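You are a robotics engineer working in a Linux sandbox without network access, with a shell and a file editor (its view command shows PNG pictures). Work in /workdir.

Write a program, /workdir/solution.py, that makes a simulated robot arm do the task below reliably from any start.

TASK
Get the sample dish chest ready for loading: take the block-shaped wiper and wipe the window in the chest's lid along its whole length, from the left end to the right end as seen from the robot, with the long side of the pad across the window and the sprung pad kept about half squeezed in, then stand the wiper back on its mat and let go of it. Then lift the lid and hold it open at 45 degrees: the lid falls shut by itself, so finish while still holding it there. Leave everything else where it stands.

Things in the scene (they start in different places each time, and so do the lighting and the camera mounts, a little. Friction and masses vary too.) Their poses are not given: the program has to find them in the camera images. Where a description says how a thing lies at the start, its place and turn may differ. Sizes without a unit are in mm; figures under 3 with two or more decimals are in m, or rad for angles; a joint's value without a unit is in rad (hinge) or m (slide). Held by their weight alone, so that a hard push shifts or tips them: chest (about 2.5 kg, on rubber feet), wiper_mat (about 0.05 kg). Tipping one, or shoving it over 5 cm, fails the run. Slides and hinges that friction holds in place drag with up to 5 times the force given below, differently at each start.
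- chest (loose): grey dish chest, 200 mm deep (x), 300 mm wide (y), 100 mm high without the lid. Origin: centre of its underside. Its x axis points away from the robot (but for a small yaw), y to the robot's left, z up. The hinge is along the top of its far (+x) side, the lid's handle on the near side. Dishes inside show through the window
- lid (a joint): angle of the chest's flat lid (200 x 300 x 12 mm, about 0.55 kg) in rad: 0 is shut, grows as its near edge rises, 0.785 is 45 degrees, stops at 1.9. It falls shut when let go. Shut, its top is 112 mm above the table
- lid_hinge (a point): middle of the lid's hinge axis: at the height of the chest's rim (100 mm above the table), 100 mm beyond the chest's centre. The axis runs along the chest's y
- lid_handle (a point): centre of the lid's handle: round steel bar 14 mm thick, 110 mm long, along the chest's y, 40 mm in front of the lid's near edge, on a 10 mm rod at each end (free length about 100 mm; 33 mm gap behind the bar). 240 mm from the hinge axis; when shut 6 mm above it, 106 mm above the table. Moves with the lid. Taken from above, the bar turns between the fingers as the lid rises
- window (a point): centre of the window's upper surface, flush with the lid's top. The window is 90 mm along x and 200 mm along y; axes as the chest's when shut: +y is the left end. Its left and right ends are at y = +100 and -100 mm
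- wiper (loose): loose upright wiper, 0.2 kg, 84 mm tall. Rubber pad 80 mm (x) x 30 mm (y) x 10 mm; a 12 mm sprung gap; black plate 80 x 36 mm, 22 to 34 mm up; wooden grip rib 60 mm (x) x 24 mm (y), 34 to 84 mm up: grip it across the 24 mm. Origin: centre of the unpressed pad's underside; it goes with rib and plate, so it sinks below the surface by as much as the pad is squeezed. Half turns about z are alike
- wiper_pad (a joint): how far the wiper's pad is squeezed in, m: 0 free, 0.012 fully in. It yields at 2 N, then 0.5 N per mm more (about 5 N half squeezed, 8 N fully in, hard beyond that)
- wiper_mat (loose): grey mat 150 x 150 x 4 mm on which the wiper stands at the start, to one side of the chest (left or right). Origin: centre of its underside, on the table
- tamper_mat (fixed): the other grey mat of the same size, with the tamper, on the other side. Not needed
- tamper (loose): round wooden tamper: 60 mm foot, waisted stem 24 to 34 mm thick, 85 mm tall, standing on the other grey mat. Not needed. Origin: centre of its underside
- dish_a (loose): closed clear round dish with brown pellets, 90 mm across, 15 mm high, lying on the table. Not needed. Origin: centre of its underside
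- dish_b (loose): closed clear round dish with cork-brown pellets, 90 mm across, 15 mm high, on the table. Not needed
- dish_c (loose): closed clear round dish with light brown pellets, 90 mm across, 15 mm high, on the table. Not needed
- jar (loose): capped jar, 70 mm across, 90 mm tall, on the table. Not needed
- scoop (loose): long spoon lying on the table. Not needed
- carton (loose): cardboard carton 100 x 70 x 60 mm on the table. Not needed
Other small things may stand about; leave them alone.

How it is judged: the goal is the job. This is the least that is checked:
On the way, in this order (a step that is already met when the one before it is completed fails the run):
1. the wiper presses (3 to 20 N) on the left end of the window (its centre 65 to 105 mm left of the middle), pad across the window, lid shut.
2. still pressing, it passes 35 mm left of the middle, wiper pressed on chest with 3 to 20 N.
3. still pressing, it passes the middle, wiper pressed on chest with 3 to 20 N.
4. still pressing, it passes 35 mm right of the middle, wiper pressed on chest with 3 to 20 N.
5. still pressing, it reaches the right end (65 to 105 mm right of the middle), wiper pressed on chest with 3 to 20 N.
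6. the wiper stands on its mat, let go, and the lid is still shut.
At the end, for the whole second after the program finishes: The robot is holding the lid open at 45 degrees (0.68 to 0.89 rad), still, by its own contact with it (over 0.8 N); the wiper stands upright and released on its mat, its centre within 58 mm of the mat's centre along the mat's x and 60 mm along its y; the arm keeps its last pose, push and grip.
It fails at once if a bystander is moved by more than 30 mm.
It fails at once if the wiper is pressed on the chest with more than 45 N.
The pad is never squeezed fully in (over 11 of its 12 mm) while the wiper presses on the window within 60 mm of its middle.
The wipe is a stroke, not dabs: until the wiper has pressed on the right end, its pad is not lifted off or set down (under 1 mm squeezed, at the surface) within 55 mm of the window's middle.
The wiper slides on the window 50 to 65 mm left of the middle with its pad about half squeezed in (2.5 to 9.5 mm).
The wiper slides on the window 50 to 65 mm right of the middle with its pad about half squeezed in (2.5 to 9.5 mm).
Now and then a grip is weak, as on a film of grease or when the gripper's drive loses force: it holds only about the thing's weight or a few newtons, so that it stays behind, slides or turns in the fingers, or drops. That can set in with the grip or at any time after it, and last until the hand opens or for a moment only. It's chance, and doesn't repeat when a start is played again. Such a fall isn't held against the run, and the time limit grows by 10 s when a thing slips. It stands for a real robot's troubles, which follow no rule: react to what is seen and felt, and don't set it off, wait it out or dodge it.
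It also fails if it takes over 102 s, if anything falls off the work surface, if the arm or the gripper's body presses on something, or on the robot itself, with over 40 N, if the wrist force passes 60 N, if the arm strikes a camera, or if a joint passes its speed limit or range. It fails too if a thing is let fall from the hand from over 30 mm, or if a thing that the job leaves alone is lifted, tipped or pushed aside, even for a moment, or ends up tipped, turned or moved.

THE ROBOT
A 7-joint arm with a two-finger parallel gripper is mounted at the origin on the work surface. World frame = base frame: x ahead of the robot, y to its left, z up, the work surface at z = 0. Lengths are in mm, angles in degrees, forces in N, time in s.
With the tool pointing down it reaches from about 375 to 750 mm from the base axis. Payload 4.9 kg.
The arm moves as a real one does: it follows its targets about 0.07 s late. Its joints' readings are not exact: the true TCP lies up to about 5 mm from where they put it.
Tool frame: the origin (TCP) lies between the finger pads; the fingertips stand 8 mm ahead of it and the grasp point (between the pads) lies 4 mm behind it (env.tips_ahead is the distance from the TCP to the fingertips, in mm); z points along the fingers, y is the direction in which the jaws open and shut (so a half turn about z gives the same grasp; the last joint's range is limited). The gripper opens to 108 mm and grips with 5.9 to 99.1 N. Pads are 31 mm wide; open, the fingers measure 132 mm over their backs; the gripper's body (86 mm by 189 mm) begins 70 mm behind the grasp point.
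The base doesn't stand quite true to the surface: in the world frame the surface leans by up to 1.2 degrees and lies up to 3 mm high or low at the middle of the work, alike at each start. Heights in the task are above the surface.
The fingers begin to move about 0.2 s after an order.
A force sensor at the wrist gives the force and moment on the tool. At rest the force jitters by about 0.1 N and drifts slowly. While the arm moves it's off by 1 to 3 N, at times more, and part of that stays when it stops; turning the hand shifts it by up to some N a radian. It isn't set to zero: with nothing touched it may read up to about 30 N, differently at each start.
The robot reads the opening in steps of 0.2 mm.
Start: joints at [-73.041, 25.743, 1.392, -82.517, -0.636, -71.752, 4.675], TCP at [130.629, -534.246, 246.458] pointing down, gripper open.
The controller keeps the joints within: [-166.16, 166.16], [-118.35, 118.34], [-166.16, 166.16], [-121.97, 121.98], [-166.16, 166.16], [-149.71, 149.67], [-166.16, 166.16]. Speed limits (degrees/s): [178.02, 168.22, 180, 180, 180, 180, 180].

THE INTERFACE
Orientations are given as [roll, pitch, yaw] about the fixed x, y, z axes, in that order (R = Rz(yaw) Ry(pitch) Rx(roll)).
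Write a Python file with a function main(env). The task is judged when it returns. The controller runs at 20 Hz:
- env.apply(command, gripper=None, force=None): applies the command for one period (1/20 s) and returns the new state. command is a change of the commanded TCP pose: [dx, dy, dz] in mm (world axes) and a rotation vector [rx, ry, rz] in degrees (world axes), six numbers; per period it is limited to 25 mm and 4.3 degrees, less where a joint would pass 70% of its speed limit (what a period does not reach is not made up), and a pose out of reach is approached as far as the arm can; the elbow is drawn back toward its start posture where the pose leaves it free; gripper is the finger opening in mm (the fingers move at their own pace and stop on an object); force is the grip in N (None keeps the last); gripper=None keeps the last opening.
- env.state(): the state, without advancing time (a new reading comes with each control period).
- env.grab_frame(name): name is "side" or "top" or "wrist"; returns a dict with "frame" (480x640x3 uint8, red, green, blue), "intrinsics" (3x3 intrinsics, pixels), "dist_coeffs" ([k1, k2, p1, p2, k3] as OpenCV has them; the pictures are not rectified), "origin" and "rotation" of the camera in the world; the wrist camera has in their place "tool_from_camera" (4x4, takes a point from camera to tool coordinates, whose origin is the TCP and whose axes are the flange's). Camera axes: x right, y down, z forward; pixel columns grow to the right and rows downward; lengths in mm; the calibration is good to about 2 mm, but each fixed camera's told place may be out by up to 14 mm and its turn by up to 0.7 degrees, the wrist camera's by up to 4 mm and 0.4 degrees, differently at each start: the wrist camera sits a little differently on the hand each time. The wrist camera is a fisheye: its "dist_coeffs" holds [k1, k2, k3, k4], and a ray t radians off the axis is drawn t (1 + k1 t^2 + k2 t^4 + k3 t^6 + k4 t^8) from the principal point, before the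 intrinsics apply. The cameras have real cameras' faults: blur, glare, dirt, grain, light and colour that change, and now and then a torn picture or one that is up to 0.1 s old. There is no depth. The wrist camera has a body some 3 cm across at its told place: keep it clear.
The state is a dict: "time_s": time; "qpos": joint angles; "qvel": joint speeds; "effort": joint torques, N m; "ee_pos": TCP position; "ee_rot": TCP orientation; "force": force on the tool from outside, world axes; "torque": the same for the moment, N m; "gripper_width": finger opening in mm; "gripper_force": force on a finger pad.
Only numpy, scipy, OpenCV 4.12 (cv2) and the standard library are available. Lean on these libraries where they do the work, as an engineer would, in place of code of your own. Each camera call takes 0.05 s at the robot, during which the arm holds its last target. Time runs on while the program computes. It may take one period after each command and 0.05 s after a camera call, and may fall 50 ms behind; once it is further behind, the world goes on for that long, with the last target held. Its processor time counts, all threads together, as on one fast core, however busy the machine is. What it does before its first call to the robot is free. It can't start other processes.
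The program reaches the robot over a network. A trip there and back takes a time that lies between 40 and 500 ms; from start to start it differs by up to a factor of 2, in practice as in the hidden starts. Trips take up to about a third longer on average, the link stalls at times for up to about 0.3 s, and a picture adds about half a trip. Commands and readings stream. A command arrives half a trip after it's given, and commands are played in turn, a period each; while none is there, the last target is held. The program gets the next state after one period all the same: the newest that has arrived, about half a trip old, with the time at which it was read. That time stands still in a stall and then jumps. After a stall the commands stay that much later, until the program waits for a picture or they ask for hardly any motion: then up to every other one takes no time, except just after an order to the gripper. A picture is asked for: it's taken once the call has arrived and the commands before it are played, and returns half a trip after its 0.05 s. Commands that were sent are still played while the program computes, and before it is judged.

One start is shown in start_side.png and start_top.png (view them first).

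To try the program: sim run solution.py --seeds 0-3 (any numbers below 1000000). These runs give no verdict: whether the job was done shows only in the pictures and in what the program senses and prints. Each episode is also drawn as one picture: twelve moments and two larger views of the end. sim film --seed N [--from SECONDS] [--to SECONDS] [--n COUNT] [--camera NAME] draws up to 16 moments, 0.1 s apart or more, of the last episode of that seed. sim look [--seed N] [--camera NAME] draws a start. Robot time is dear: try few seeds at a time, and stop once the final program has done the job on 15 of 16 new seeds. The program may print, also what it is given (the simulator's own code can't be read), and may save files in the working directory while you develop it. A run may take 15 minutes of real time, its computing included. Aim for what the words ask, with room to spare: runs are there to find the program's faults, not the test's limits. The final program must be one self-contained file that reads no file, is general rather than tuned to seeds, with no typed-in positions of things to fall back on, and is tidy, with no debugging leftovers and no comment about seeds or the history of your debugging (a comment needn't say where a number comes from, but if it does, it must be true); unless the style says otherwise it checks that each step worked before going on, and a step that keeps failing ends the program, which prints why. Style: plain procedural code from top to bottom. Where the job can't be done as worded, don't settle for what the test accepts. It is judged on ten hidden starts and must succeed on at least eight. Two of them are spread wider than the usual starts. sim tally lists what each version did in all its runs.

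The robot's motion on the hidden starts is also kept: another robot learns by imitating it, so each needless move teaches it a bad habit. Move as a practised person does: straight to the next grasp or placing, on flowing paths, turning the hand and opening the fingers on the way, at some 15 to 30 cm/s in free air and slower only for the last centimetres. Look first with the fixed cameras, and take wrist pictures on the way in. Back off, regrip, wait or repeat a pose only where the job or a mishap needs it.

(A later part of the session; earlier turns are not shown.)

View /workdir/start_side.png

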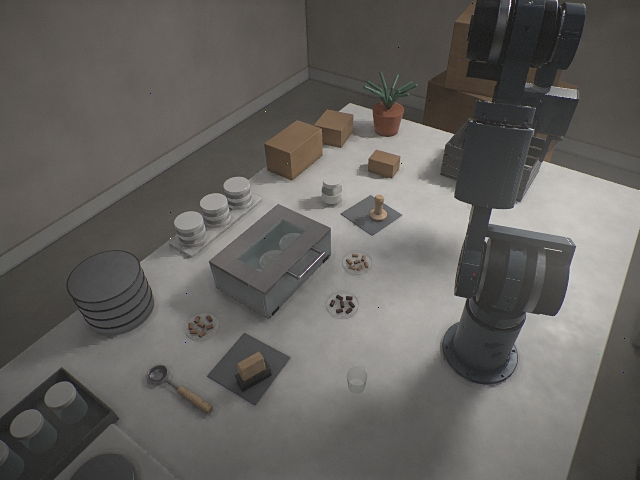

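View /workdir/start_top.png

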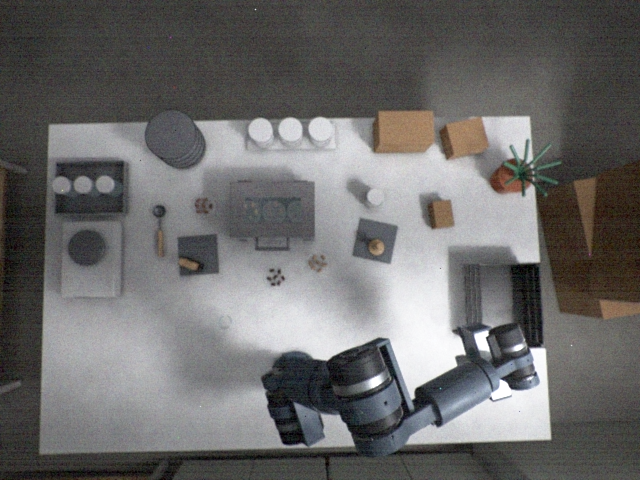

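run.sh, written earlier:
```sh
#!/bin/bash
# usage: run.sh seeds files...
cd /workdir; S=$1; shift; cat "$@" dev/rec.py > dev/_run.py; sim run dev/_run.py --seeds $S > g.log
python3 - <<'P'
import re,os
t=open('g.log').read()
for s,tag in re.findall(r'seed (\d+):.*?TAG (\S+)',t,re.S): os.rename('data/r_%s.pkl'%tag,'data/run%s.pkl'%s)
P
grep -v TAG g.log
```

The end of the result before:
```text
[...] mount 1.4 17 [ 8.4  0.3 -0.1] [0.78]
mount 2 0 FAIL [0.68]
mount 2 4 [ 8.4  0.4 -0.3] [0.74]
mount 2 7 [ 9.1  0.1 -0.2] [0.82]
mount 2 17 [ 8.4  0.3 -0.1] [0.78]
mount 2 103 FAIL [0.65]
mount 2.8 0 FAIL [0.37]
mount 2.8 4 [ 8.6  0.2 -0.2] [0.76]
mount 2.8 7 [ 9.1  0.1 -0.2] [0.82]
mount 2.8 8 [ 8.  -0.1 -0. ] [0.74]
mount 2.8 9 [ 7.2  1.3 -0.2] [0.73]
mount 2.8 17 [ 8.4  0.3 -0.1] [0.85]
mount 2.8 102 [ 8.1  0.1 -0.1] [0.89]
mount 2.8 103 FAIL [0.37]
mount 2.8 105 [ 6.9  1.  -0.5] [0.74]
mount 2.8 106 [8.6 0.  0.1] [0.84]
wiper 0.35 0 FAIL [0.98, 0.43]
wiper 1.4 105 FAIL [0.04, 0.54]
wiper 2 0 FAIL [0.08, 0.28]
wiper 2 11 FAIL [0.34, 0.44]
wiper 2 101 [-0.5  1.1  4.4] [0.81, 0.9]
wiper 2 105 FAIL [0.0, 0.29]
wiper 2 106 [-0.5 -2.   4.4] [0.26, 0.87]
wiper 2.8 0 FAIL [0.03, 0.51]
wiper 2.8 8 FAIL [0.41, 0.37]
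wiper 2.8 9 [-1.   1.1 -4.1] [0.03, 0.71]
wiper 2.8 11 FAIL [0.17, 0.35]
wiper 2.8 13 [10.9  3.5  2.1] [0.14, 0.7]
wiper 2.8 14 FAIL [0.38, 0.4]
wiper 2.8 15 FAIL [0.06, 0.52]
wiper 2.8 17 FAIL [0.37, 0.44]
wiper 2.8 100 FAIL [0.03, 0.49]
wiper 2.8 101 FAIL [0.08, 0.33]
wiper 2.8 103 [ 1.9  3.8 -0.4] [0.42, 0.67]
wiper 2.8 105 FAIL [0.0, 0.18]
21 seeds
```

```bash
cd /workdir; PYTHONPATH=dev python3 - <<'E'
from ed import *
rep('''tip, back and pad of each.''','''of each its tip, its back and two sides of its pad.''')
rep('''((11, s * 54.8, 8), (-13, s * 54.8, 8)))]''','''((11, s * 54.8, 8), (-13, s * 54.8, 8)),
                                                   ((-15.5, s * 54.8, 6), (-15.5, s * 54.8, -8)))]''')
between('def find_camera_mount','def survey','''def find_camera_mount(arm):
    """The wrist camera's pose on the hand: as told, corrected by where it sees the open fingers."""
    for _ in range(2):
        shot = arm["env"].grab_frame("wrist")
        told = np.array(shot["tool_from_camera"])
        share, fingers = fit_edges(make_view(shot, told), np.eye(4), FINGER_EDGES, [],
                                   [2, 2, 2, 0.2, 0.2, 0.2], [12, 4, 3])
        if share > 0.7 and np.linalg.norm(fingers[:3, 3]) < 7:
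            return np.linalg.inv(fingers) @ told
    return told


''')
between('def locate_chest','def locate_in_hand','''def locate_chest(arm, chest):
    """Exact pose of the chest below the held wiper, and the view; in glare, the pose measured before stands."""
    best = (0.3, chest)
    for search in (26, 44):
        view = wrist_view(arm)
        around = dict(view, blockers=[*view["blockers"], (hand_pose(arm), [((-45, -21, -40), (45, 21, 50))])])
        fit = fit_edges(around, chest, box_edges(CHEST, WINDOW), [CHEST], [10, 10, 3, 0.3, 0.3, 2], [search, 8, 3])
        best = max(best, fit, key=lambda fit: fit[0])
        if best[0] > 0.55:
            break
    return on_table(best[1]), view


''')
rep('return found if share > 0.5 else chest','return found if share > 0.35 else chest')
rep('''    wood = dict(view, smooth=in_grains(np.dstack([wood_map(view)] * 3), 0.01))
    return fit_edges(wood, wiper,''','''    red, _, blue = colours_at(view, transform(wiper, (points + RIB_MIDDLE) / 2)).mean(axis=0)
    if red - blue > 0.2 or red < 0.9:  # colour sets the rib off best, unless glare has bleached it
        view = dict(view, smooth=in_grains(np.dstack([wood_map(view)] * 3), 0.01))
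    return fit_edges(view, wiper,''')
rep('def plan_picture','''def colours_at(view, points):
    return cv2.remap(view["image"], np.float32(project(view, points))[None], None, cv2.INTER_LINEAR)[0]


def plan_picture''')
rep('''            shades = cv2.remap(grey, np.float32(project(view, transform(wiper, samples)))[None], None, cv2.INTER_LINEAR)[0]
''','''            shades = colours_at(view, transform(wiper, samples)).mean(axis=1)
''')
rep('''    grey = view["image"].mean(axis=2)
    for spot''','''    for spot''')
rep('''    patch = np.dstack([wood, np.clip''','''    if view["lens"] is cv2.fisheye:  # close up, glare can leave only the rim of the wood coloured
        wood = cv2.morphologyEx(wood, cv2.MORPH_CLOSE, cv2.getStructuringElement(cv2.MORPH_ELLIPSE, (17, 17)))
    patch = np.dstack([wood, np.clip''')
rep('''        if share > 0.55:
            return found, fitted''','''        if share > 0.45:
            return found, fitted''')
save()
E
python3 dev/stress.py; python3 dev/t5.py | cut -c1-60
```

```text
chest 2.8 12 [ 1.6 -3.8 -0.2] [0.24, 0.21]
chest 2.8 14 [4.6 0.3 0.5] [0.28, 0.17]
chest 2.8 18 [ 0.8  4.9 -0.2] [0.24, 0.21]
handle 1.4 0 [-1.4  4.6 -0.1] [0.06]
handle 1.4 10 [-1.2  3.6 -0. ] [0.29]
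handle 2 0 [-1.4  4.6 -0.1] [0.0]
handle 2 7 [-0.7 -4.1  0.3] [0.38]
handle 2 10 [-1.2  3.6 -0. ] [0.03]
handle 2.8 0 [-1.4  4.6 -0.1] [0.0]
handle 2.8 8 [-4.5  0.9 -0.3] [0.38]
handle 2.8 10 [-1.2  3.6 -0. ] [0.0]
inhand 2.8 9 [ 2.9 -4.2  0. ] [0.88]
mat 2.8 13 [13.   7.1  0.4] [0.14, 0.7]
mount 2.8 102 [ 8.2  0.1 -0.1] [0.82]
wiper 0.35 17 [-3.9 -7.9 34.3] [0.99, 0.51]
wiper 0.35 105 [2.1 0.  5.7] [0.49, 0.84]
wiper 1.4 0 FAIL [0.19, 0.4]
wiper 1.4 105 [2.2 0.4 6. ] [0.05, 0.5]
wiper 2 0 FAIL [0.08, 0.26]
wiper 2 4 [-6.1  2.7 -1.3] [0.15, 0.71]
wiper 2 11 [ -1.    2.6 -24.5] [0.3, 0.46]
wiper 2 103 [-0.  -1.2 -5.6] [0.88, 0.56]
wiper 2 105 FAIL [0.0, 0.41]
wiper 2.8 0 FAIL [0.03, 0.43]
wiper 2.8 8 [ 7.1  5.8 -4.1] [0.42, 0.47]
wiper 2.8 9 [3.2 0.2 4.8] [0.03, 0.64]
wiper 2.8 11 FAIL [0.17, 0.33]
wiper 2.8 13 [10.8  3.6  2.1] [0.14, 0.7]
wiper 2.8 14 FAIL [0.38, 0.41]
wiper 2.8 15 [ 5.7  5.3 -0.1] [0.05, 0.54]
wiper 2.8 103 [ 1.6  6.1 -4.9] [0.43, 0.62]
wiper 2.8 105 FAIL [0.0, 0.17]
21 seeds
0 [1.0, 0.98, 1.0, 1.0] [  75.1   -2.  -179.1] [579.  59.] [
1 [0.97, 0.94, 1.0, 1.0] [  74.2    1.7 -180.9] [565. -13.] 
2 [1.0, 0.94, 1.0, 1.0] [  75.5   -1.3 -181.4] [615.  71.] [
3 [1.0, 0.98, 1.0, 1.0] [  72.4   -0.8 -179.5] [575. -53.] [
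4 [1.0, 0.9, 1.0, 1.0] [  71.7   -0.9 -183.3] [610. -34.] [ 
5 [0.96, 0.96, 1.0, 1.0] [  69.8   -1.7 -182.3] [637. -18.] 
6 [1.0, 0.99, 1.0, 1.0] [  72.9   -2.  -178.5] [561.  38.] [
7 [1.0, 0.91, 1.0, 1.0] [ 7.280e+01  1.000e-01 -1.802e+02] [
8 [1.0, 0.9, 1.0, 1.0] [  73.6    0.6 -180.4] [605.   5.] [4
9 [1.0, 0.94, 1.0, 1.0] [  72.5   -2.4 -180.1] [592.  28.] [
10 [1.0, 1.0, 1.0, 1.0] [  74.8    1.6 -182.6] [596.  48.] [
11 [1.0, 0.94, 1.0, 1.0] [  75.7   -2.1 -181.9] [541. -99.] 
12 [1.0, 0.95, 1.0, 1.0] [  71.4   -0.3 -178.8] [621. -10.] 
13 [1.0, 0.9, 1.0, 1.0] [  72.7   -2.9 -179.5] [629.   3.] [
14 [1.0, 0.93, 1.0, 1.0] [  74.3   -1.6 -180.3] [556.  86.] 
15 [0.99, 0.97, 1.0, 1.0] [  72.3    2.9 -178.7] [601. 137.]
16 [1.0, 0.86, 1.0, 1.0] [ 7.490e+01 -1.000e-01 -1.792e+02] 
17 [1.0, 0.86, 1.0, 1.0] [ 7.040e+01 -1.000e-01 -1.787e+02] 
18 [1.0, 0.95, 1.0, 1.0] [  74.9   -1.2 -179.2] [584. -22.] 
19 [1.0, 0.93, 1.0, 1.0] [  73.5    1.4 -181. ] [562. 186.] 
20 [1.0, 0.94, 1.0, 0.99] [  72.6   -0.9 -179.6] [ 561. -130
21 [1.0, 0.91, 0.99, 1.0] [  71.4   -1.1 -180.1] [618. 119.]
22 [1.0, 0.96, 1.0, 1.0] [  74.    -1.4 -182.3] [613.  36.] 
23 [1.0, 0.87, 1.0, 1.0] [  73.9   -1.1 -177.3] [607. -86.]
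```

```bash
cd /workdir; cat > dev/t6.py <<'E'
exec(open('dev/stress.py').read().split('def one')[0])
ims=[]; ms=S.match_shape; fr=S.fit_rib; rec={}
def m(v,*a): r=ms(v,*a); rec['m']=(v,r); return r
def f(v,*a): r=fr(v,*a); rec['f']=(v,r); return r
S.match_shape=m; S.fit_rib=f
for seed,g in ((17,.35),(105,.35),(0,1.4),(105,1.4),(0,2),(4,2),(11,2),(103,2),(105,2),(8,2.8),(13,2.8),(14,2.8)):
    L=[l for l in pickle.load(open('/workdir/data/run%s.pkl'%seed,'rb')) if l[0]=='f']
    W=[l for l in L if l[1]=='wrist']
    e=Env(); e.fixed={n:[l[2] for l in L if l[1]==n][0] for n in('top','side')}; e.l=W[0]
    arm={'env':e,'state':e.state(),'forces':[],'stale':0,'opening':None}; arm['target']=S.hand_pose(arm)
    arm['mount']=S.find_camera_mount(arm); chest,mat,wiper=S.survey(arm); e.l=W[1]; e.g=g
    try: S.locate_wiper(arm,wiper,mat)
    except RuntimeError: pass
    im=np.uint8(np.clip(rec['f'][0]['image'][...,::-1]*230,0,255)).copy()
    for k,c in(('m',(255,0,0)),('f',(0,200,0))):
        v,r=rec[k]; cv2.polylines(im,[cv2.convexHull(np.int32(S.project(v,S.transform(r[1],S.corners(S.RIB)))))],True,c,1)
    cv2.putText(im,'%s %s %.2f %.2f'%(seed,g,rec['m'][1][0],rec['f'][1][0]),(150,30),0,.6,(0,0,255)); ims.append(im[:340,130:520])
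cv2.imwrite('m.png',np.vstack([np.hstack(ims[i:i+4]) for i in (0,4,8)]))
E
python3 dev/t6.py
```

View /workdir/m.png

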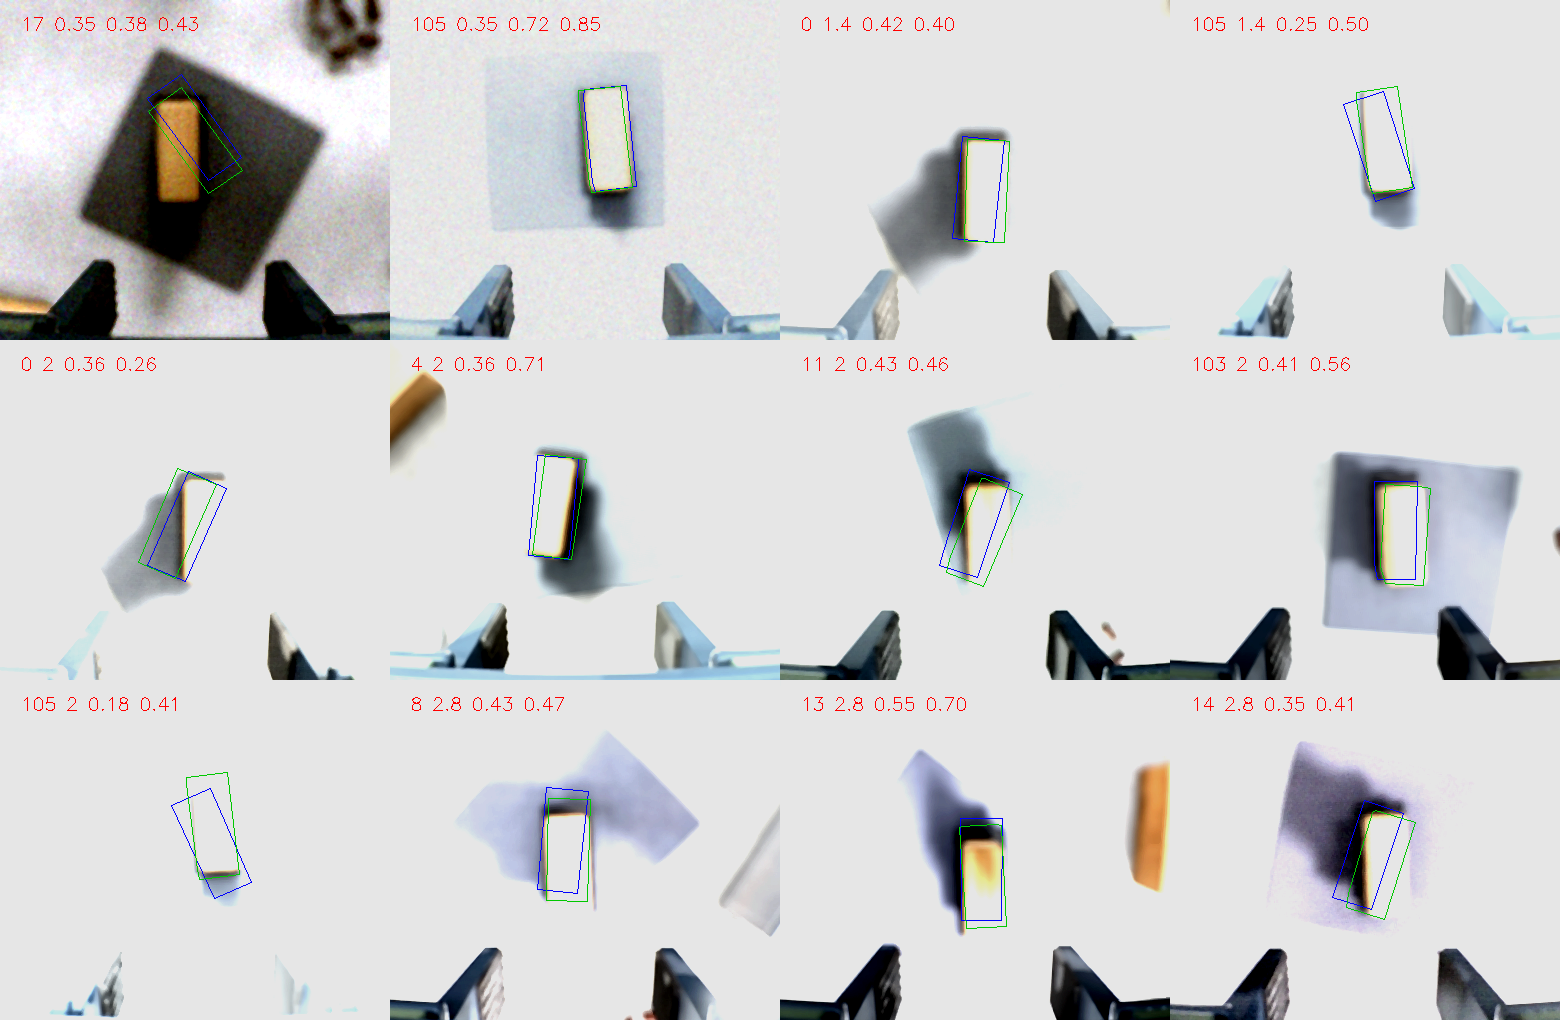

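```bash
cd /workdir; PYTHONPATH=dev python3 - <<'E'
from ed import *
rep('''    patch /= np.median(patch[slack:-slack, slack:-slack], axis=(0, 1)) + 0.03
''','''    ground = np.median(patch[slack:-slack, slack:-slack], axis=(0, 1))
    patch /= ground + 0.03
''')
rep('if view["lens"] is cv2.fisheye:  # close up, glare can leave only the rim of the wood coloured','if view["lens"] is cv2.fisheye and ground.mean() > 0.6:  # glare can leave only the wood\'s rim coloured')
rep('''    for _ in range(TRIES):
        view = wrist_view(arm)
        guesses = [wiper @ pose(angles=[0, 0, yaw]) for yaw in range(-36, 37, 6)]
''','''    for attempt in range(TRIES):
        if attempt:  # glare depends on the point of view
            move(arm, [], arm["target"] @ pose([15, 30 * attempt * (-1) ** attempt, 0]))
        view = wrist_view(arm)
        guesses = [wiper @ pose(angles=[0, 0, 6 * k]) for k in range(-3 - 4 * attempt, 4 + 4 * attempt)]
''')
rep('''        if share > 0.45:
            return found, fitted''','''        if share > 0.56 - 0.04 * attempt:
            return found, fitted''')
save()
t=open('dev/fault.py').read().replace("('swing_lid',16,'lid')","('swing_lid',8,'lid')").replace("9 if _F['plan'][1]==1","9 if _F['plan'][1] in(1,8)").replace("gripper=30;","gripper=36 if _F['plan'][1]==8 else 30;")
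open('dev/fault.py','w').write(t)
E
python3 dev/stress.py | grep wiper; dev/run.sh 17-23 solution.py dev/trace.py dev/fault.py; python3 dev/stat.py
```

```text
wiper 1.4 0 FAIL [0.19, 0.4]
wiper 1.4 105 FAIL [0.05, 0.5]
wiper 2 0 FAIL [0.08, 0.49]
wiper 2 4 [-6.1  2.7 -1.3] [0.15, 0.71]
wiper 2 8 FAIL [0.69, 0.46]
wiper 2 11 FAIL [0.3, 0.46]
wiper 2 100 FAIL [0.39, 0.51]
wiper 2 103 FAIL [0.88, 0.56]
wiper 2 105 FAIL [0.0, 0.42]
wiper 2.8 0 FAIL [0.03, 0.43]
wiper 2.8 8 FAIL [0.42, 0.47]
wiper 2.8 9 [3.2 0.2 4.8] [0.03, 0.64]
wiper 2.8 11 FAIL [0.17, 0.33]
wiper 2.8 13 [10.8  3.6  2.1] [0.14, 0.7]
wiper 2.8 14 FAIL [0.38, 0.41]
wiper 2.8 15 FAIL [0.05, 0.54]
wiper 2.8 100 FAIL [0.03, 0.51]
wiper 2.8 103 [ 1.6  6.  -4.9] [0.43, 0.62]
wiper 2.8 105 FAIL [0.0, 0.17]
seed 17: ran (34.14 s, 0.55 s of it while the program computed)
  peaks (forces smoothed over 0.04 s; joint_speed as a share of its limit): {'wrist_N': 14.37, 'joint_speed': 0.46}
  printed:
    5.6 locate_wiper [[426.7, 273.1, 0.5, 0.0, 0.0, -59.9], [404.2, 283.4, -3.5, 0.0, 0.0, 3.7]] t1.00 t0.82 t0.77 t0.95 t0.85 t0.83 t0.96 t0.95
    10.4 locate_chest [[614.8, -105.2, -7.0, 0.0, 0.0, -3.6]] t0.83
    10.4 locate_in_hand [-1.8, 43.1] t0.94
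    12.6 lower_until_touch [153.17, -4.08] 
    20.5 lower_until_touch [47.73, -4.29] 
    24.4 locate_handle [616.5, -102.4, -7.0, 0.0, 0.0, -3.1] t0.98 t0.71
    FAULT ('swing_lid', 8, 'lid') 26.0667
    27.2 swing_lid False 
    27.2 lift_lid False 
    28.4 locate_handle [616.3, -104.2, -7.0, 0.0, 0.0, -2.8] t0.72
    Done: window wiped, wiper on its mat, lid held open.
seed 18: ran (49.08 s, 1.04 s of it while the program computed)
  peaks (forces smoothed over 0.04 s; joint_speed as a share of its limit): {'wrist_N': 9.95, 'joint_speed': 0.57}
  printed:
    5.8 locate_wiper [[433.5, 284.2, 1.2, 0.0, 0.0, -77.6], [442.9, 282.0, -2.8, 0.0, 0.0, 2.3]] t1.00 t0.82 t0.77 t0.92 t0.84 t0.73 t1.00 t0.84
    10.3 locate_chest [[580.6, -34.2, -4.2, 0.0, 0.0, -9.6]] t0.80
    10.3 locate_in_hand [0.6, 46.4] t0.98
    12.6 lower_until_touch [154.6, -1.16] 
    FAULT ('put_wiper_back', 18, 'over lid') 16.2417
    17.2 put_wiper_back False 
    19.6 search_for_wiper [515.9, -29.9, 124.8, 90.0, 0.0, -9.7] t0.56 t0.57 t0.72 t0.58 t0.52 t0.22
    30.6 lower_until_touch [164.1, -1.01] 
    30.6 stand_wiper_up None 
    33.0 search_for_wiper [594.1, 45.4, 107.8, 0.0, 0.0, 171.8] t0.85 t0.86 t0.74 t0.41 t0.68 t0.86
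    39.7 lower_until_touch [48.71, -1.29] 
    43.4 locate_handle [580.1, -33.4, -4.2, 0.0, 0.0, -9.6] t0.93 t0.53
    Done: window wiped, wiper on its mat, lid held open.
seed 19: ran (28.27 s, 0.55 s of it while the program computed)
  peaks (forces smoothed over 0.04 s; joint_speed as a share of its limit): {'wrist_N': 41.72, 'joint_speed': 0.52}
  printed:
    6.0 locate_wiper [[410.1, 447.1, 2.2, 0.0, 0.0, -83.5], [373.4, 458.8, -1.8, 0.0, 0.0, 0.9]] t1.00 t0.84 t0.73 t0.95 t0.67 t0.76 t1.00 t0.86
    10.3 locate_chest [[552.0, 165.9, -6.7, 0.0, 0.0, -10.2]] t0.78
    10.3 locate_in_hand [0.5, 49.1] t1.00
    12.8 lower_until_touch [156.06, 3.25] 
    FAULT ('put_wiper_back', 44, 'late back') 17.725
    19.1 lower_until_touch [85.93, 3.92] 
    22.7 locate_handle [554.0, 164.6, -6.7, 0.0, 0.0, -10.7] t0.98 t0.78
    Done: window wiped, wiper on its mat, lid held open.
seed 20: ran (48.58 s, 1.01 s of it while the program computed)
  peaks (forces smoothed over 0.04 s; joint_speed as a share of its limit): {'wrist_N': 8.86, 'joint_speed': 0.48}
  printed:
    5.2 locate_wiper [[390.8, 198.6, -0.4, 0.0, 0.0, 8.0], [396.5, 214.7, -4.4, 0.0, 0.0, 16.5]] t1.00 t0.75 t0.61 t0.87 t0.60 t0.59 t0.98 t1.00
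    FAULT ('wipe_window', 22, '') 7.9833
    8.9 wipe_window False 
    11.2 search_for_wiper [502.8, 108.0, 12.6, 90.0, 0.0, -169.5] t0.69 t0.68 t0.82 t0.72 t0.62 t0.51
    22.9 lower_until_touch [173.9, 0.05] 
    22.9 stand_wiper_up None 
    25.2 search_for_wiper [565.0, -46.1, 107.6, 0.0, 0.0, 1.5] t0.69 t0.76 t0.64 t0.52 t0.55 t0.60
    28.8 locate_chest [[563.6, -119.6, -7.0, 0.0, 0.0, 0.4]] t0.85
    28.8 locate_in_hand [-2.5, 47.1] t0.99
    31.1 lower_until_touch [154.83, -0.66] 
    38.9 lower_until_touch [48.65, -0.69] 
    43.0 locate_handle [564.3, -115.6, -7.0, 0.0, 0.0, 0.6] t0.98 t0.87
    Done: window wiped, wiper on its mat, lid held open.
seed 21: ran (13.78 s, 0.78 s of it while the program computed)
  peaks (forces smoothed over 0.04 s; joint_speed as a share of its limit): {'wrist_N': 3.08, 'joint_speed': 0.25}
  printed:
    /workdir/dev/_run.py:845: UserWarning: Gimbal lock detected. Setting third angle to zero since it is not possible to uniquely determine all angles.
      elif r is not True: print('%.1f'%a[0]['state']['time_s'],n,_fmt(r),' '.join(_sc[-8:])); _sc.clear()
    5.9 locate_wiper [[416.9, 467.8, 1.2, 0.0, 0.0, 80.8], [423.1, 449.7, -2.8, 0.0, 0.0, -13.3]] t1.00 t0.85 t0.81 t0.95 t0.79 t0.75 t0.99 t0.79
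    FAULT ('wipe_window', 30, '') 8.9667
    9.9 wipe_window False 
    12.2 search_for_wiper [602.3, 277.1, 37.2, 9.6, 90.0, 0.0] t0.59 t0.50 t0.54 t0.27 t0.75 t0.69
    Stopped: the fallen wiper lies too near the chest to be gripped.
seed 22: stopped at 5.17 s: the arm or the gripper's body pressed on something with over 40 N (5.17 s, 0.46 s of it while the program computed)
  peaks (forces smoothed over 0.04 s; joint_speed as a share of its limit): {'wrist_N': 43.78, 'joint_speed': 0.78}
  printed:
seed 23: ran (14.02 s, 0.54 s of it while the program computed)
  peaks (forces smoothed over 0.04 s; joint_speed as a share of its limit): {'wrist_N': 4.11, 'joint_speed': 0.35}
  printed:
    3.7 locate_wiper [[447.6, -431.7, -3.0, 0.0, 0.0, 77.0], [431.9, -435.3, -7.0, 0.0, 0.0, -10.2]] t1.00 t0.83 t0.70 t0.84 t0.58 t0.84 t0.99 t0.95
    FAULT ('wipe_window', 24, '') 6.5917
    7.5 wipe_window False 
    Stopped: the wiper was lost and cannot be found.
seed 17 drawn, picture: /workdir/pics/film_61_17.png
seed 18 drawn, picture: /workdir/pics/film_61_18.png
seed 19 drawn, picture: /workdir/pics/film_61_19.png
seed 20 drawn, picture: /workdir/pics/film_61_20.png
seed 21 drawn, picture: /workdir/pics/film_61_21.png
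seed 22 drawn, picture: /workdir/pics/film_61_22.png
seed 23 drawn, picture: /workdir/pics/film_61_23.png
7 run
17 T 32.5 y 86..-87 press 4.4..5.5 N depth 6.1..6.7 lid 46.1 w 12.9 Fend [-9. -1.  6.] pics 8 orders 12 q4 118 q7 112 drift [-2. -1.  1.]
18 T 47.6 y 86..-87 press 4.4..5.5 N depth 6.4..6.9 lid 44.7 w 13.5 Fend [-5. -3.  1.] pics 9 orders 20 q4 117 q7 113 drift [-2. -0. -1.]
19 T 26.8 y 86..-87 press 4.5..5.6 N depth 5.9..6.5 lid 45.0 w 13.5 Fend [-7.  1.  3.] pics 7 orders 9 q4 120 q7 67 drift [-0. -0.  1.]
20 T 47.1 y 86..-87 press 4.4..5.4 N depth 5.6..6.6 lid 44.5 w 13.5 Fend [-4. -3.  0.] pics 9 orders 20 q4 121 q7 119 drift [-1. -1.  1.]
21 no wipe
22 no wipe
23 no wipe
```

```bash
cd /workdir; sim film --seed 22 --from 3.2 --to 5.2 --n 8; ls data | grep -v start | tr '\n' ' '; python3 - <<'E'
import sys; sys.path.insert(0,'dev')
from plot import *
np.set_printoptions(precision=0,suppress=True,linewidth=200)
for s in (22,18,9):
    try: d,L=load(s)
    except Exception as e: print(e); continue
    print(s,L[1][2].get('origin') if L[1][0]=='f' else '')
    m=(d['time_s']>2)&(d['time_s']<6)
    print(np.c_[d['time_s']*10,d['ee_pos'],np.hypot(*d['ee_pos'][:,:2].T),d['ee_rot'],d['qpos']][m][::7])
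E
```

View /workdir/pics/film_61_22.png

```text
picture: /workdir/pics/part_2_22.png
run0.pkl run1.pkl run10.pkl run100.pkl run101.pkl run102.pkl run103.pkl run104.pkl run105.pkl run106.pkl run11.pkl run12.pkl run13.pkl run14.pkl run15.pkl run16.pkl run17.pkl run18.pkl run19.pkl run2.pkl run20.pkl run21.pkl run22.pkl run23.pkl run3.pkl run4.pkl run5.pkl run6.pkl run7.pkl run8.pkl run9.pkl 22 [ 357.  -72. 1471.]
[[  20.  156. -499.  241.  522.  180.    0.  -77.  -69.   23.    1.  -88.   -0.  -69.    9.]
 [  24.  210. -423.  232.  472.  180.   -0.  -84.  -58.   18.   -1.  -97.    0.  -65.   25.]
 [  27.  265. -346.  223.  436. -180.   -0.  -99.  -46.   14.   -2. -104.    0.  -62.   51.]
 [  30.  312. -261.  213.  407.  180.   -0. -119.  -32.   12.   -2. -109.    1.  -60.   84.]
 [  34.  341. -166.  205.  379.  180.    0. -145.  -18.    9.   -2. -113.    1.  -57.  124.]
 [  38.  367.  -73.  197.  374.  180.    0. -169.   -3.    9.   -3. -115.    1.  -56.  163.]
 [  41.  377.  -16.  187.  377.  178.   -1.  174.   37.   27.  -47. -105.   25.  -59.  165.]
 [  44.  400.   76.  178.  407.  178.   -1.  152.   52.   62.  -85.  -97.   64.  -84.  166.]
 [  47.  410.  116.  174.  426.  179.   -1.  142.   45.   88. -113.  -96.   86. -114.  166.]]
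18 [ 381.  -75. 1487.]
[[  20.  152. -501.  241.  523.  180.    0.  -75.  -69.   23.    1.  -88.   -0.  -69.    7.]
 [  23.  189. -445.  233.  484. -180.    0.  -70.  -64.   19.    2.  -96.   -1.  -66.    8.]
 [  27.  228. -388.  224.  450.  180.   -0.  -58.  -57.   15.    4. -102.   -1.  -63.    5.]
 [  31.  278. -306.  213.  414. -180.    0.  -36.  -49.   11.    8. -110.   -2.  -60.   -5.]
 [  34.  321. -222.  204.  390. -180.    0.   -8.  -40.    8.   13. -115.   -2.  -57.  -19.]
 [  38.  356. -150.  196.  386. -180.   -0.   18.  -31.    7.   16. -117.   -2.  -56.  -32.]
 [  41.  391.  -77.  188.  398. -180.   -0.   43.  -23.    9.   20. -117.   -4.  -55.  -44.]
 [  45.  421.   14.  178.  422. -180.   -0.   70.  -13.   12.   24. -115.   -6.  -54.  -55.]
 [  48.  432.  110.  167.  446. -180.   -0.   89.   -3.   15.   27. -113.   -8.  -54.  -60.]
 [  52.  442.  204.  155.  486.  180.   -0.   99.    8.   20.   28. -108.  -11.  -54.  -58.]]
9 [ 373.  -53. 1497.]
[[  20.  199. -431.  234.  475.  180.   -0.  -76.  -61.   18.    1.  -97.   -0.  -66.   16.]
 [  24.  245. -348.  225.  426. -180.    0.  -77.  -51.   13.    1. -105.   -0.  -62.   27.]
 [  27.  287. -258.  215.  386. -180.    0.  -77.  -39.    8.    3. -113.   -0.  -59.   42.]
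 [  31.  320. -166.  207.  361. -180.    0.  -78.  -27.    5.    6. -118.   -1.  -57.   57.]
 [  34.  343.  -72.  200.  351. -180.    0.  -78.  -13.    4.    9. -120.   -1.  -56.   74.]
 [  38.  358.   27.  193.  359. -180.   -0.  -79.    0.    5.   11. -120.   -1.  -55.   91.]
 [  41.  369.  121.  185.  388. -180.   -0.  -79.   11.    9.   15. -118.   -3.  -54.  107.]
 [  45.  377.  219.  176.  436. -180.   -0.  -80.   22.   14.   17. -112.   -5.  -54.  120.]
 [  48.  382.  313.  167.  494. -180.   -0.  -80.   31.   21.   17. -103.   -7.  -56.  131.]
 [  52.  386.  415.  157.  566. -180.    0.  -80.   39.   30.   18.  -92.  -10.  -60.  140.]
 [  55.  386.  465.  150.  604.  180.   -0.  -80.   43.   34.   17.  -84.  -11.  -63.  142.]]
```

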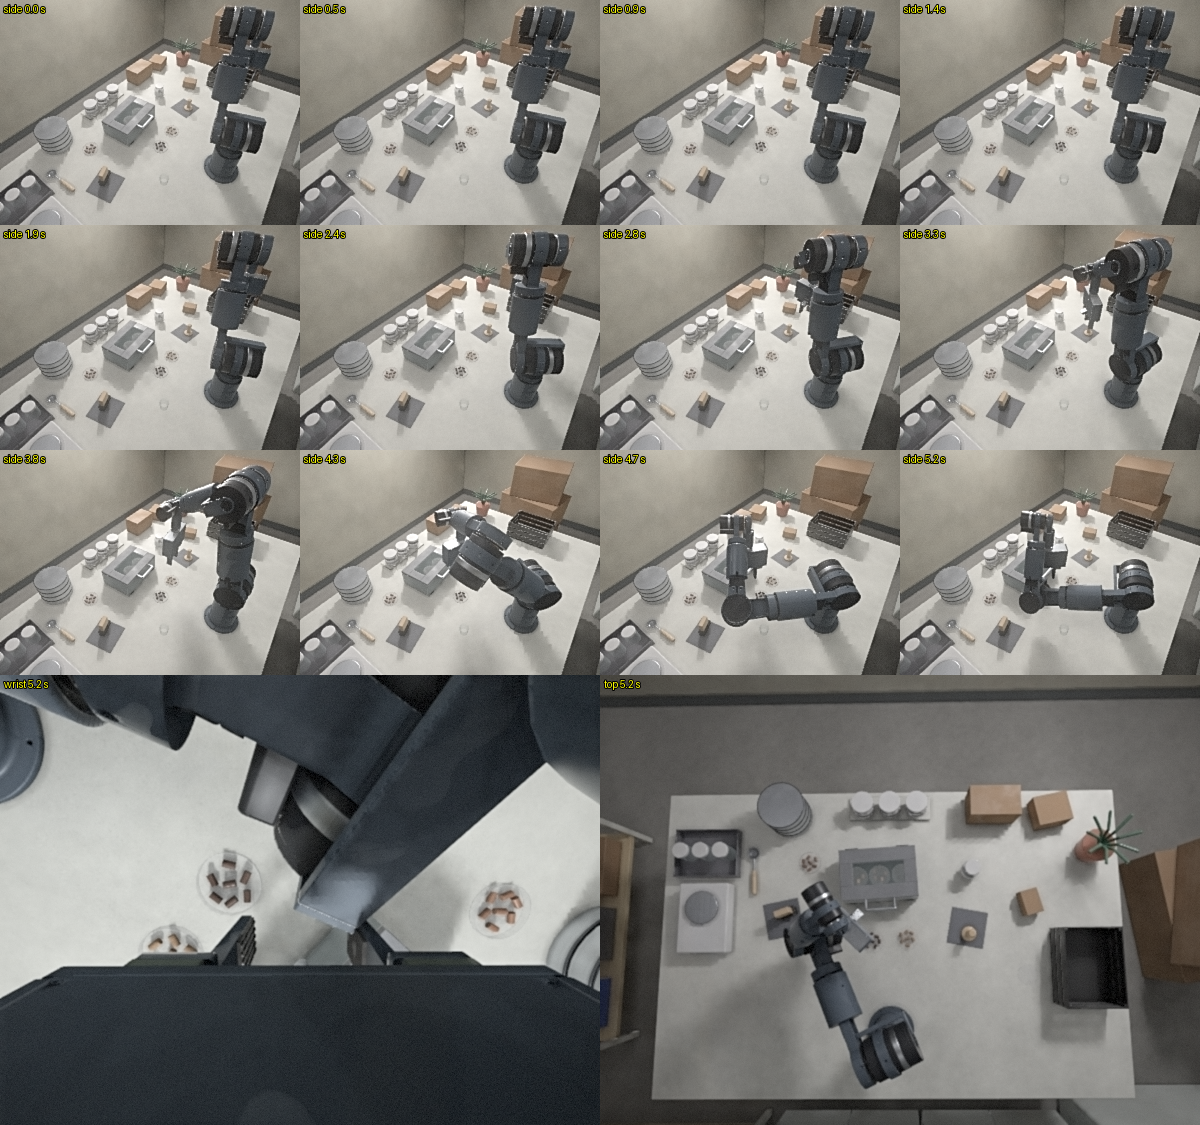

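```bash
cd /workdir; python3 - <<'E'
import pickle,cv2,numpy as np
ims=[]
for s in (21,23,18,20):
    L=pickle.load(open('data/run%d.pkl'%s,'rb'))
    for l in L:
        if l[0]=='f' and l[1]=='wrist' and 85<l[3]['gripper_width']<95: ims.append(l[2]['frame'][:380,:,::-1]); print(s,l[3]['ee_pos'].round())
ims+=[ims[0]*0]*9
cv2.imwrite('m.png',np.vstack([np.hstack(ims[i:i+3]) for i in (0,3,6)]))
E
```

View /workdir/m.png

```text
21 [542. 239. 243.]
23 [ 495. -195.  243.]
23 [ 467. -183.  302.]
23 [ 440. -170.  362.]
18 [466.  70. 243.]
18 [588.   9. 241.]
20 [474.  27. 243.]
20 [566. -76. 243.]
```

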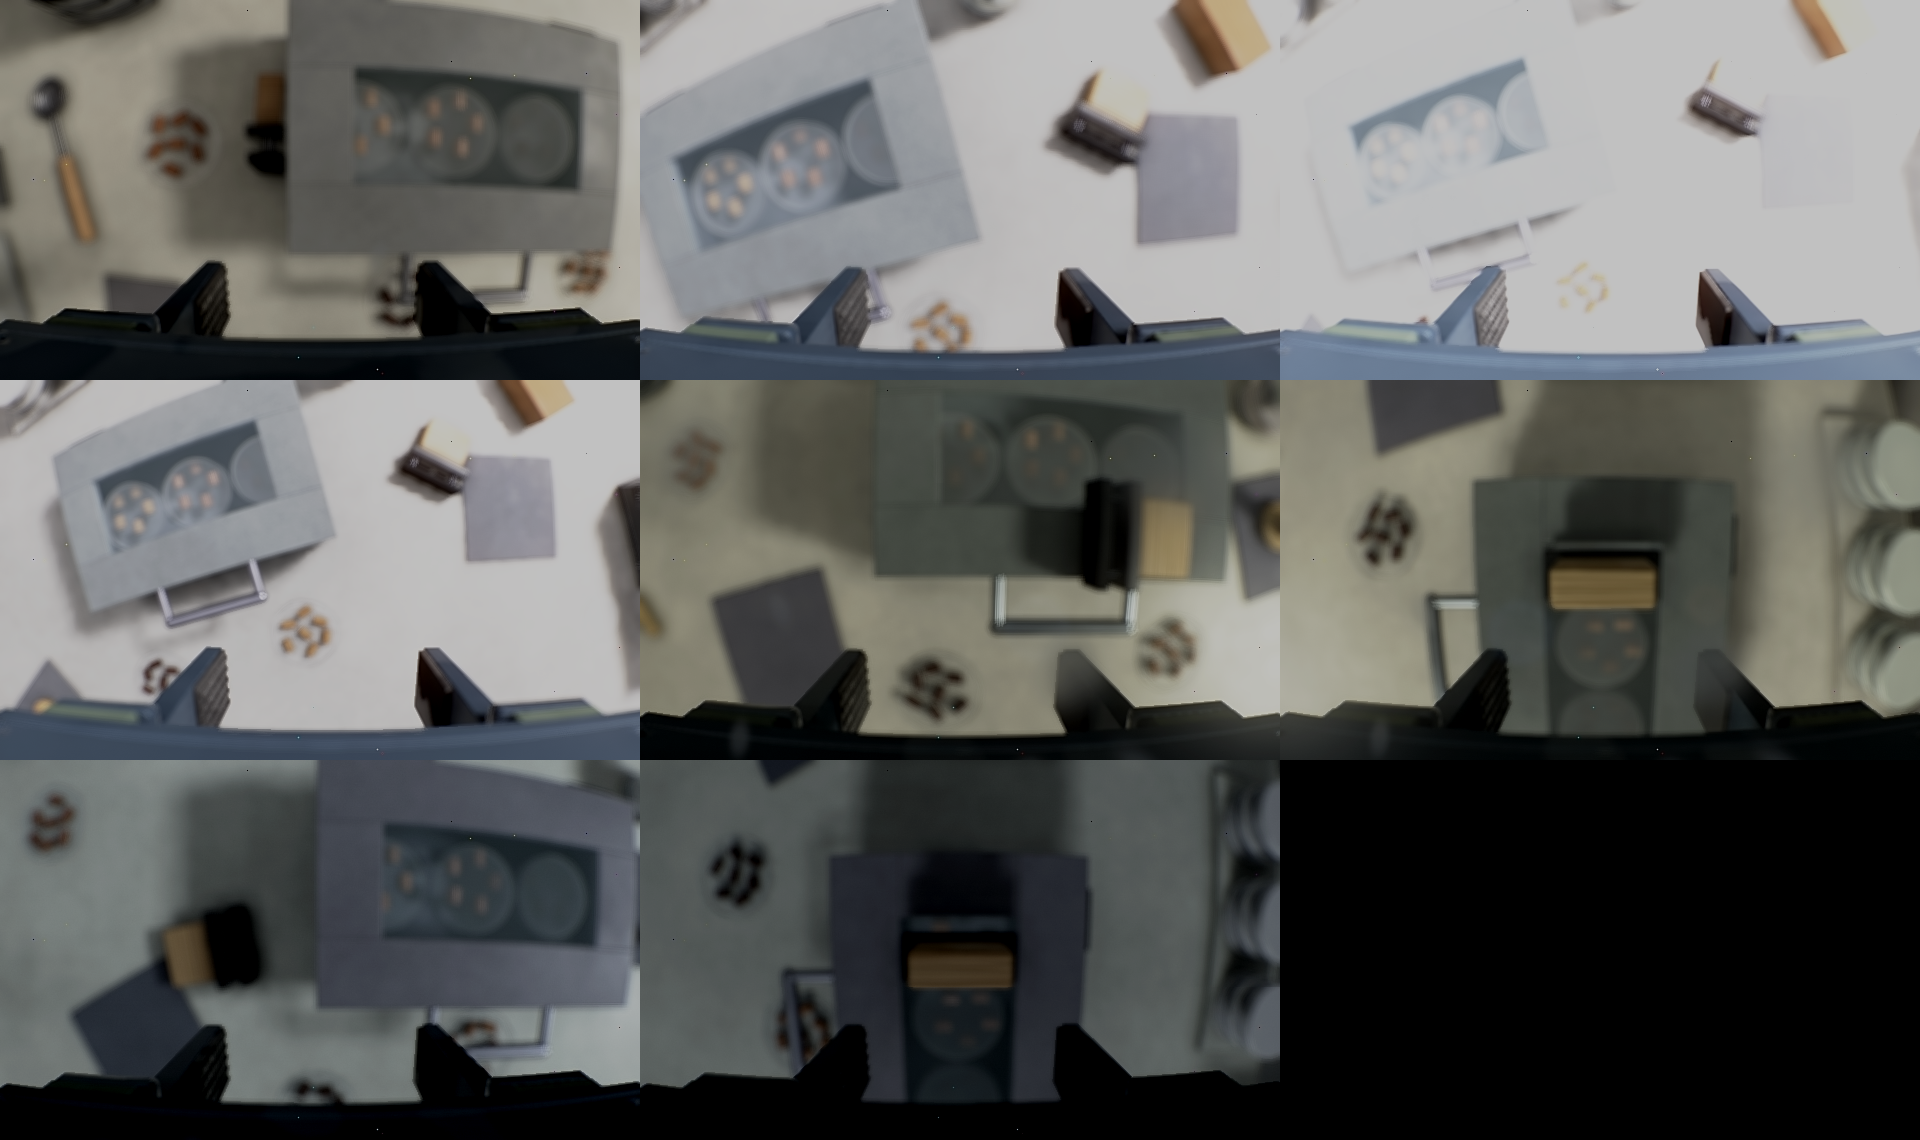

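```bash
cd /workdir; PYTHONPATH=dev python3 - <<'E'
from ed import *
rep('import Rotation, Slerp','import Rotation')
rep('def beyond','''def hand_angles(hand):
    """Roll, pitch and yaw away from pointing down, with the yaw taken the way round that the wrist can go."""
    angles = Rotation.from_matrix((hand @ POINTING_DOWN)[:3, :3]).as_euler("xyz", degrees=True)
    angles[2] -= 360 * round((angles[2] - bearing_of(hand)) / 360)
    return angles


def beyond''')
rep('''    ends = Rotation.from_matrix([start[:3, :3], end[:3, :3]])
''','''    turn = hand_angles(end) - hand_angles(start)
''')
rep('np.degrees((ends[1] * ends[0].inv()).magnitude())','np.linalg.norm(turn)')
rep('''    poses[:, :3, :3] = Slerp([0, 1], ends)(np.interp(ticks, times, turned)).as_matrix()
''','''    angles = hand_angles(start) + np.outer(np.interp(ticks, times, turned), turn)
    poses[:, :3, :3] = Rotation.from_euler("xyz", angles, degrees=True).as_matrix() @ POINTING_DOWN[:3, :3]
''')
rep('grasp_yaw(arm, scene, 110)','grasp_yaw(arm, scene, 120)')
rep('1.1 * abs(yaw - yaw_of(arm["target"]))','1.1 * abs(yaw - now)')
rep('''    wiper = scene["wiper"]
    yaws =''','''    wiper, now = scene["wiper"], hand_angles(arm["target"])[2]
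    yaws =''')
rep('''    yaw = np.clip(yaw_of(arm["target"]), bearing_of(arm["target"]) - 130, bearing_of(arm["target"]) + 130)
''','''    yaw = np.clip(hand_angles(arm["target"])[2], bearing_of(pose(near)) - 120, bearing_of(pose(near)) + 120)
''')
rep('GRIP = 20.0','GRIP = 18.0')
rep('(GRIP_HEIGHT + 35) * UP','(GRIP_HEIGHT + 42) * UP')
rep('wood_map(view) > 0.12 * (view["image"].mean(axis=2) + 0.5))','wood_map(view) > np.where(view["image"][..., 0] > 0.97, 0.05, 0.12))  # glare pales it')
rep('''    wood = np.clip((patch[..., 0] - patch[..., 2]) / (grey + 0.4) / 0.35, 0, 1)
''','''    wood = (patch[..., 0] - patch[..., 2]) / (grey + 0.4)
    wood = np.clip(wood / np.interp(ground.mean(), [0.75, 1], [0.35, 0.12]), 0, 1)
''')
save()
E
cat > dev/t7.py <<'E'
exec(open('dev/stress.py').read().split('def one')[0])
for seed in (12,13,14,15,16,18,20,21,23):
    L=[l for l in pickle.load(open('/workdir/data/run%s.pkl'%seed,'rb')) if l[0]=='f']
    W=[l for l in L if l[1]=='wrist']
    e=Env(); e.fixed={n:[l[2] for l in L if l[1]==n][0] for n in('top','side')}; e.l=W[0]
    arm={'env':e,'state':e.state(),'forces':[],'stale':0,'opening':None}; arm['target']=S.hand_pose(arm)
    arm['mount']=S.find_camera_mount(arm); chest,mat,wiper=S.survey(arm); e.l=W[1]
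    w,m=S.locate_wiper(arm,wiper,mat); scene={'mat':m,'chest':S.pose((m-mat)[:3,3])@chest}
    for l in W:
        if 85<l[3]['gripper_width']<95:
            e.l=l; T=S.find_loose_wiper(S.wrist_view(arm),scene,S.transform(S.hand_pose(arm),[45,0,0]))
            print(seed,None if T is None else (T[:3,3],T[:3,2],T[:3,0]))
E
python3 dev/t7.py; python3 dev/stress.py | grep wiper; python3 dev/t5.py | sed 's/\[[^]]*\] \[[^]]*\]//'| tr '\n' ' '
```

```text
12 (array([ 476.6, -411.3,   -3. ]), array([0., 0., 1.]), array([0.6, 0.8, 0. ]))
13 (array([ 509.6, -253.6,   -5.8]), array([0., 0., 1.]), array([1. , 0.2, 0. ]))
14 (array([503.9, 239.8,  13.8]), array([-0.2,  1. ,  0. ]), array([-1. , -0.2,  0. ]))
14 (array([550.9, 153.1, 108.8]), array([0., 0., 1.]), array([1. , 0.1, 0. ]))
15 (array([582.2,  40.8, 106.5]), array([0., 0., 1.]), array([-1. ,  0.2,  0. ]))
16 (array([ 383.6, -291.2,   -2.3]), array([0., 0., 1.]), array([-1. ,  0.1,  0. ]))
18 (array([516.2, -29.1, 126.2]), array([-0.2, -1. ,  0. ]), array([ 1. , -0.2, -0. ]))
18 (array([594.1,  45.6, 109.2]), array([0., 0., 1.]), array([-1. ,  0.1,  0. ]))
20 (array([502.9, 107.9,  12.6]), array([-0.2,  1. ,  0. ]), array([-1. , -0.2, -0. ]))
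20 (array([565. , -46. , 107.6]), array([0., 0., 1.]), array([1., 0., 0.]))
21 (array([602.3, 277.2,  37.2]), array([ 1. , -0.2,  0. ]), array([ 0., -0., -1.]))
23 (array([ 490.2, -335.3,   10. ]), array([ 0.7, -0.8,  0. ]), array([0.8, 0.7, 0. ]))
23 None
23 None
0  [579.  59.] [ 400. -249.] 1  [565. -13.] [ 407. -463.] 2  [615.  71.] [ 439. -224.] 3  [575. -53.] [ 442. -341.] 4  [610. -34.] [ 450. -371.] 5  [637. -18.] [442. 302.] 6  [561.  38.] [421. 426.] 7  [590. -31.] [ 463. -399.] 8  [605.   5.] [441. 263.] 9  [592.  28.] [395. 423.] 10  [596.  48.] [ 386. -238.] 11  [541. -99.] [328. 247.] 12  [621. -10.] [ 479. -395.] 13  [629.   3.] [ 469. -402.] 14  [556.  86.] [362. 440.] 15  [601. 137.] [405. 429.] 16  [584.  14.] [ 396. -300.] 17  [599. -92.] [411. 287.] 18  [584. -22.] [438. 290.] 19  [562. 186.] [415. 461.] 20  [ 561. -130.] [386. 189.] 21  [618. 119.] [427. 487.] 22  [613.  36.] [465. 422.] 23  [607. -86.] [ 439. -414.] 
multiprocessing.pool.RemoteTraceback: 
"""
Traceback (most recent call last):
  File "/workdir/dev/stress.py", line 25, in one
    arm['mount']=S.find_camera_mount(arm); chest,mat,wiper=S.survey(arm)
                                                           ~~~~~~~~^^^^^
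  File "/workdir/solution.py", line 504, in survey
    raise RuntimeError("the fixed cameras do not show the chest and the wiper on its mat")
RuntimeError: the fixed cameras do not show the chest and the wiper on its mat
"""

The above exception was the direct cause of the following exception:

Traceback (most recent call last):
  File "/workdir/dev/stress.py", line 41, in <module>
    for o in sorted(sum(p.map(one,seeds),[])): print(*o)
                        ~~~~~^^^^^^^^^^^
RuntimeError: the fixed cameras do not show the chest and the wiper on its mat
```

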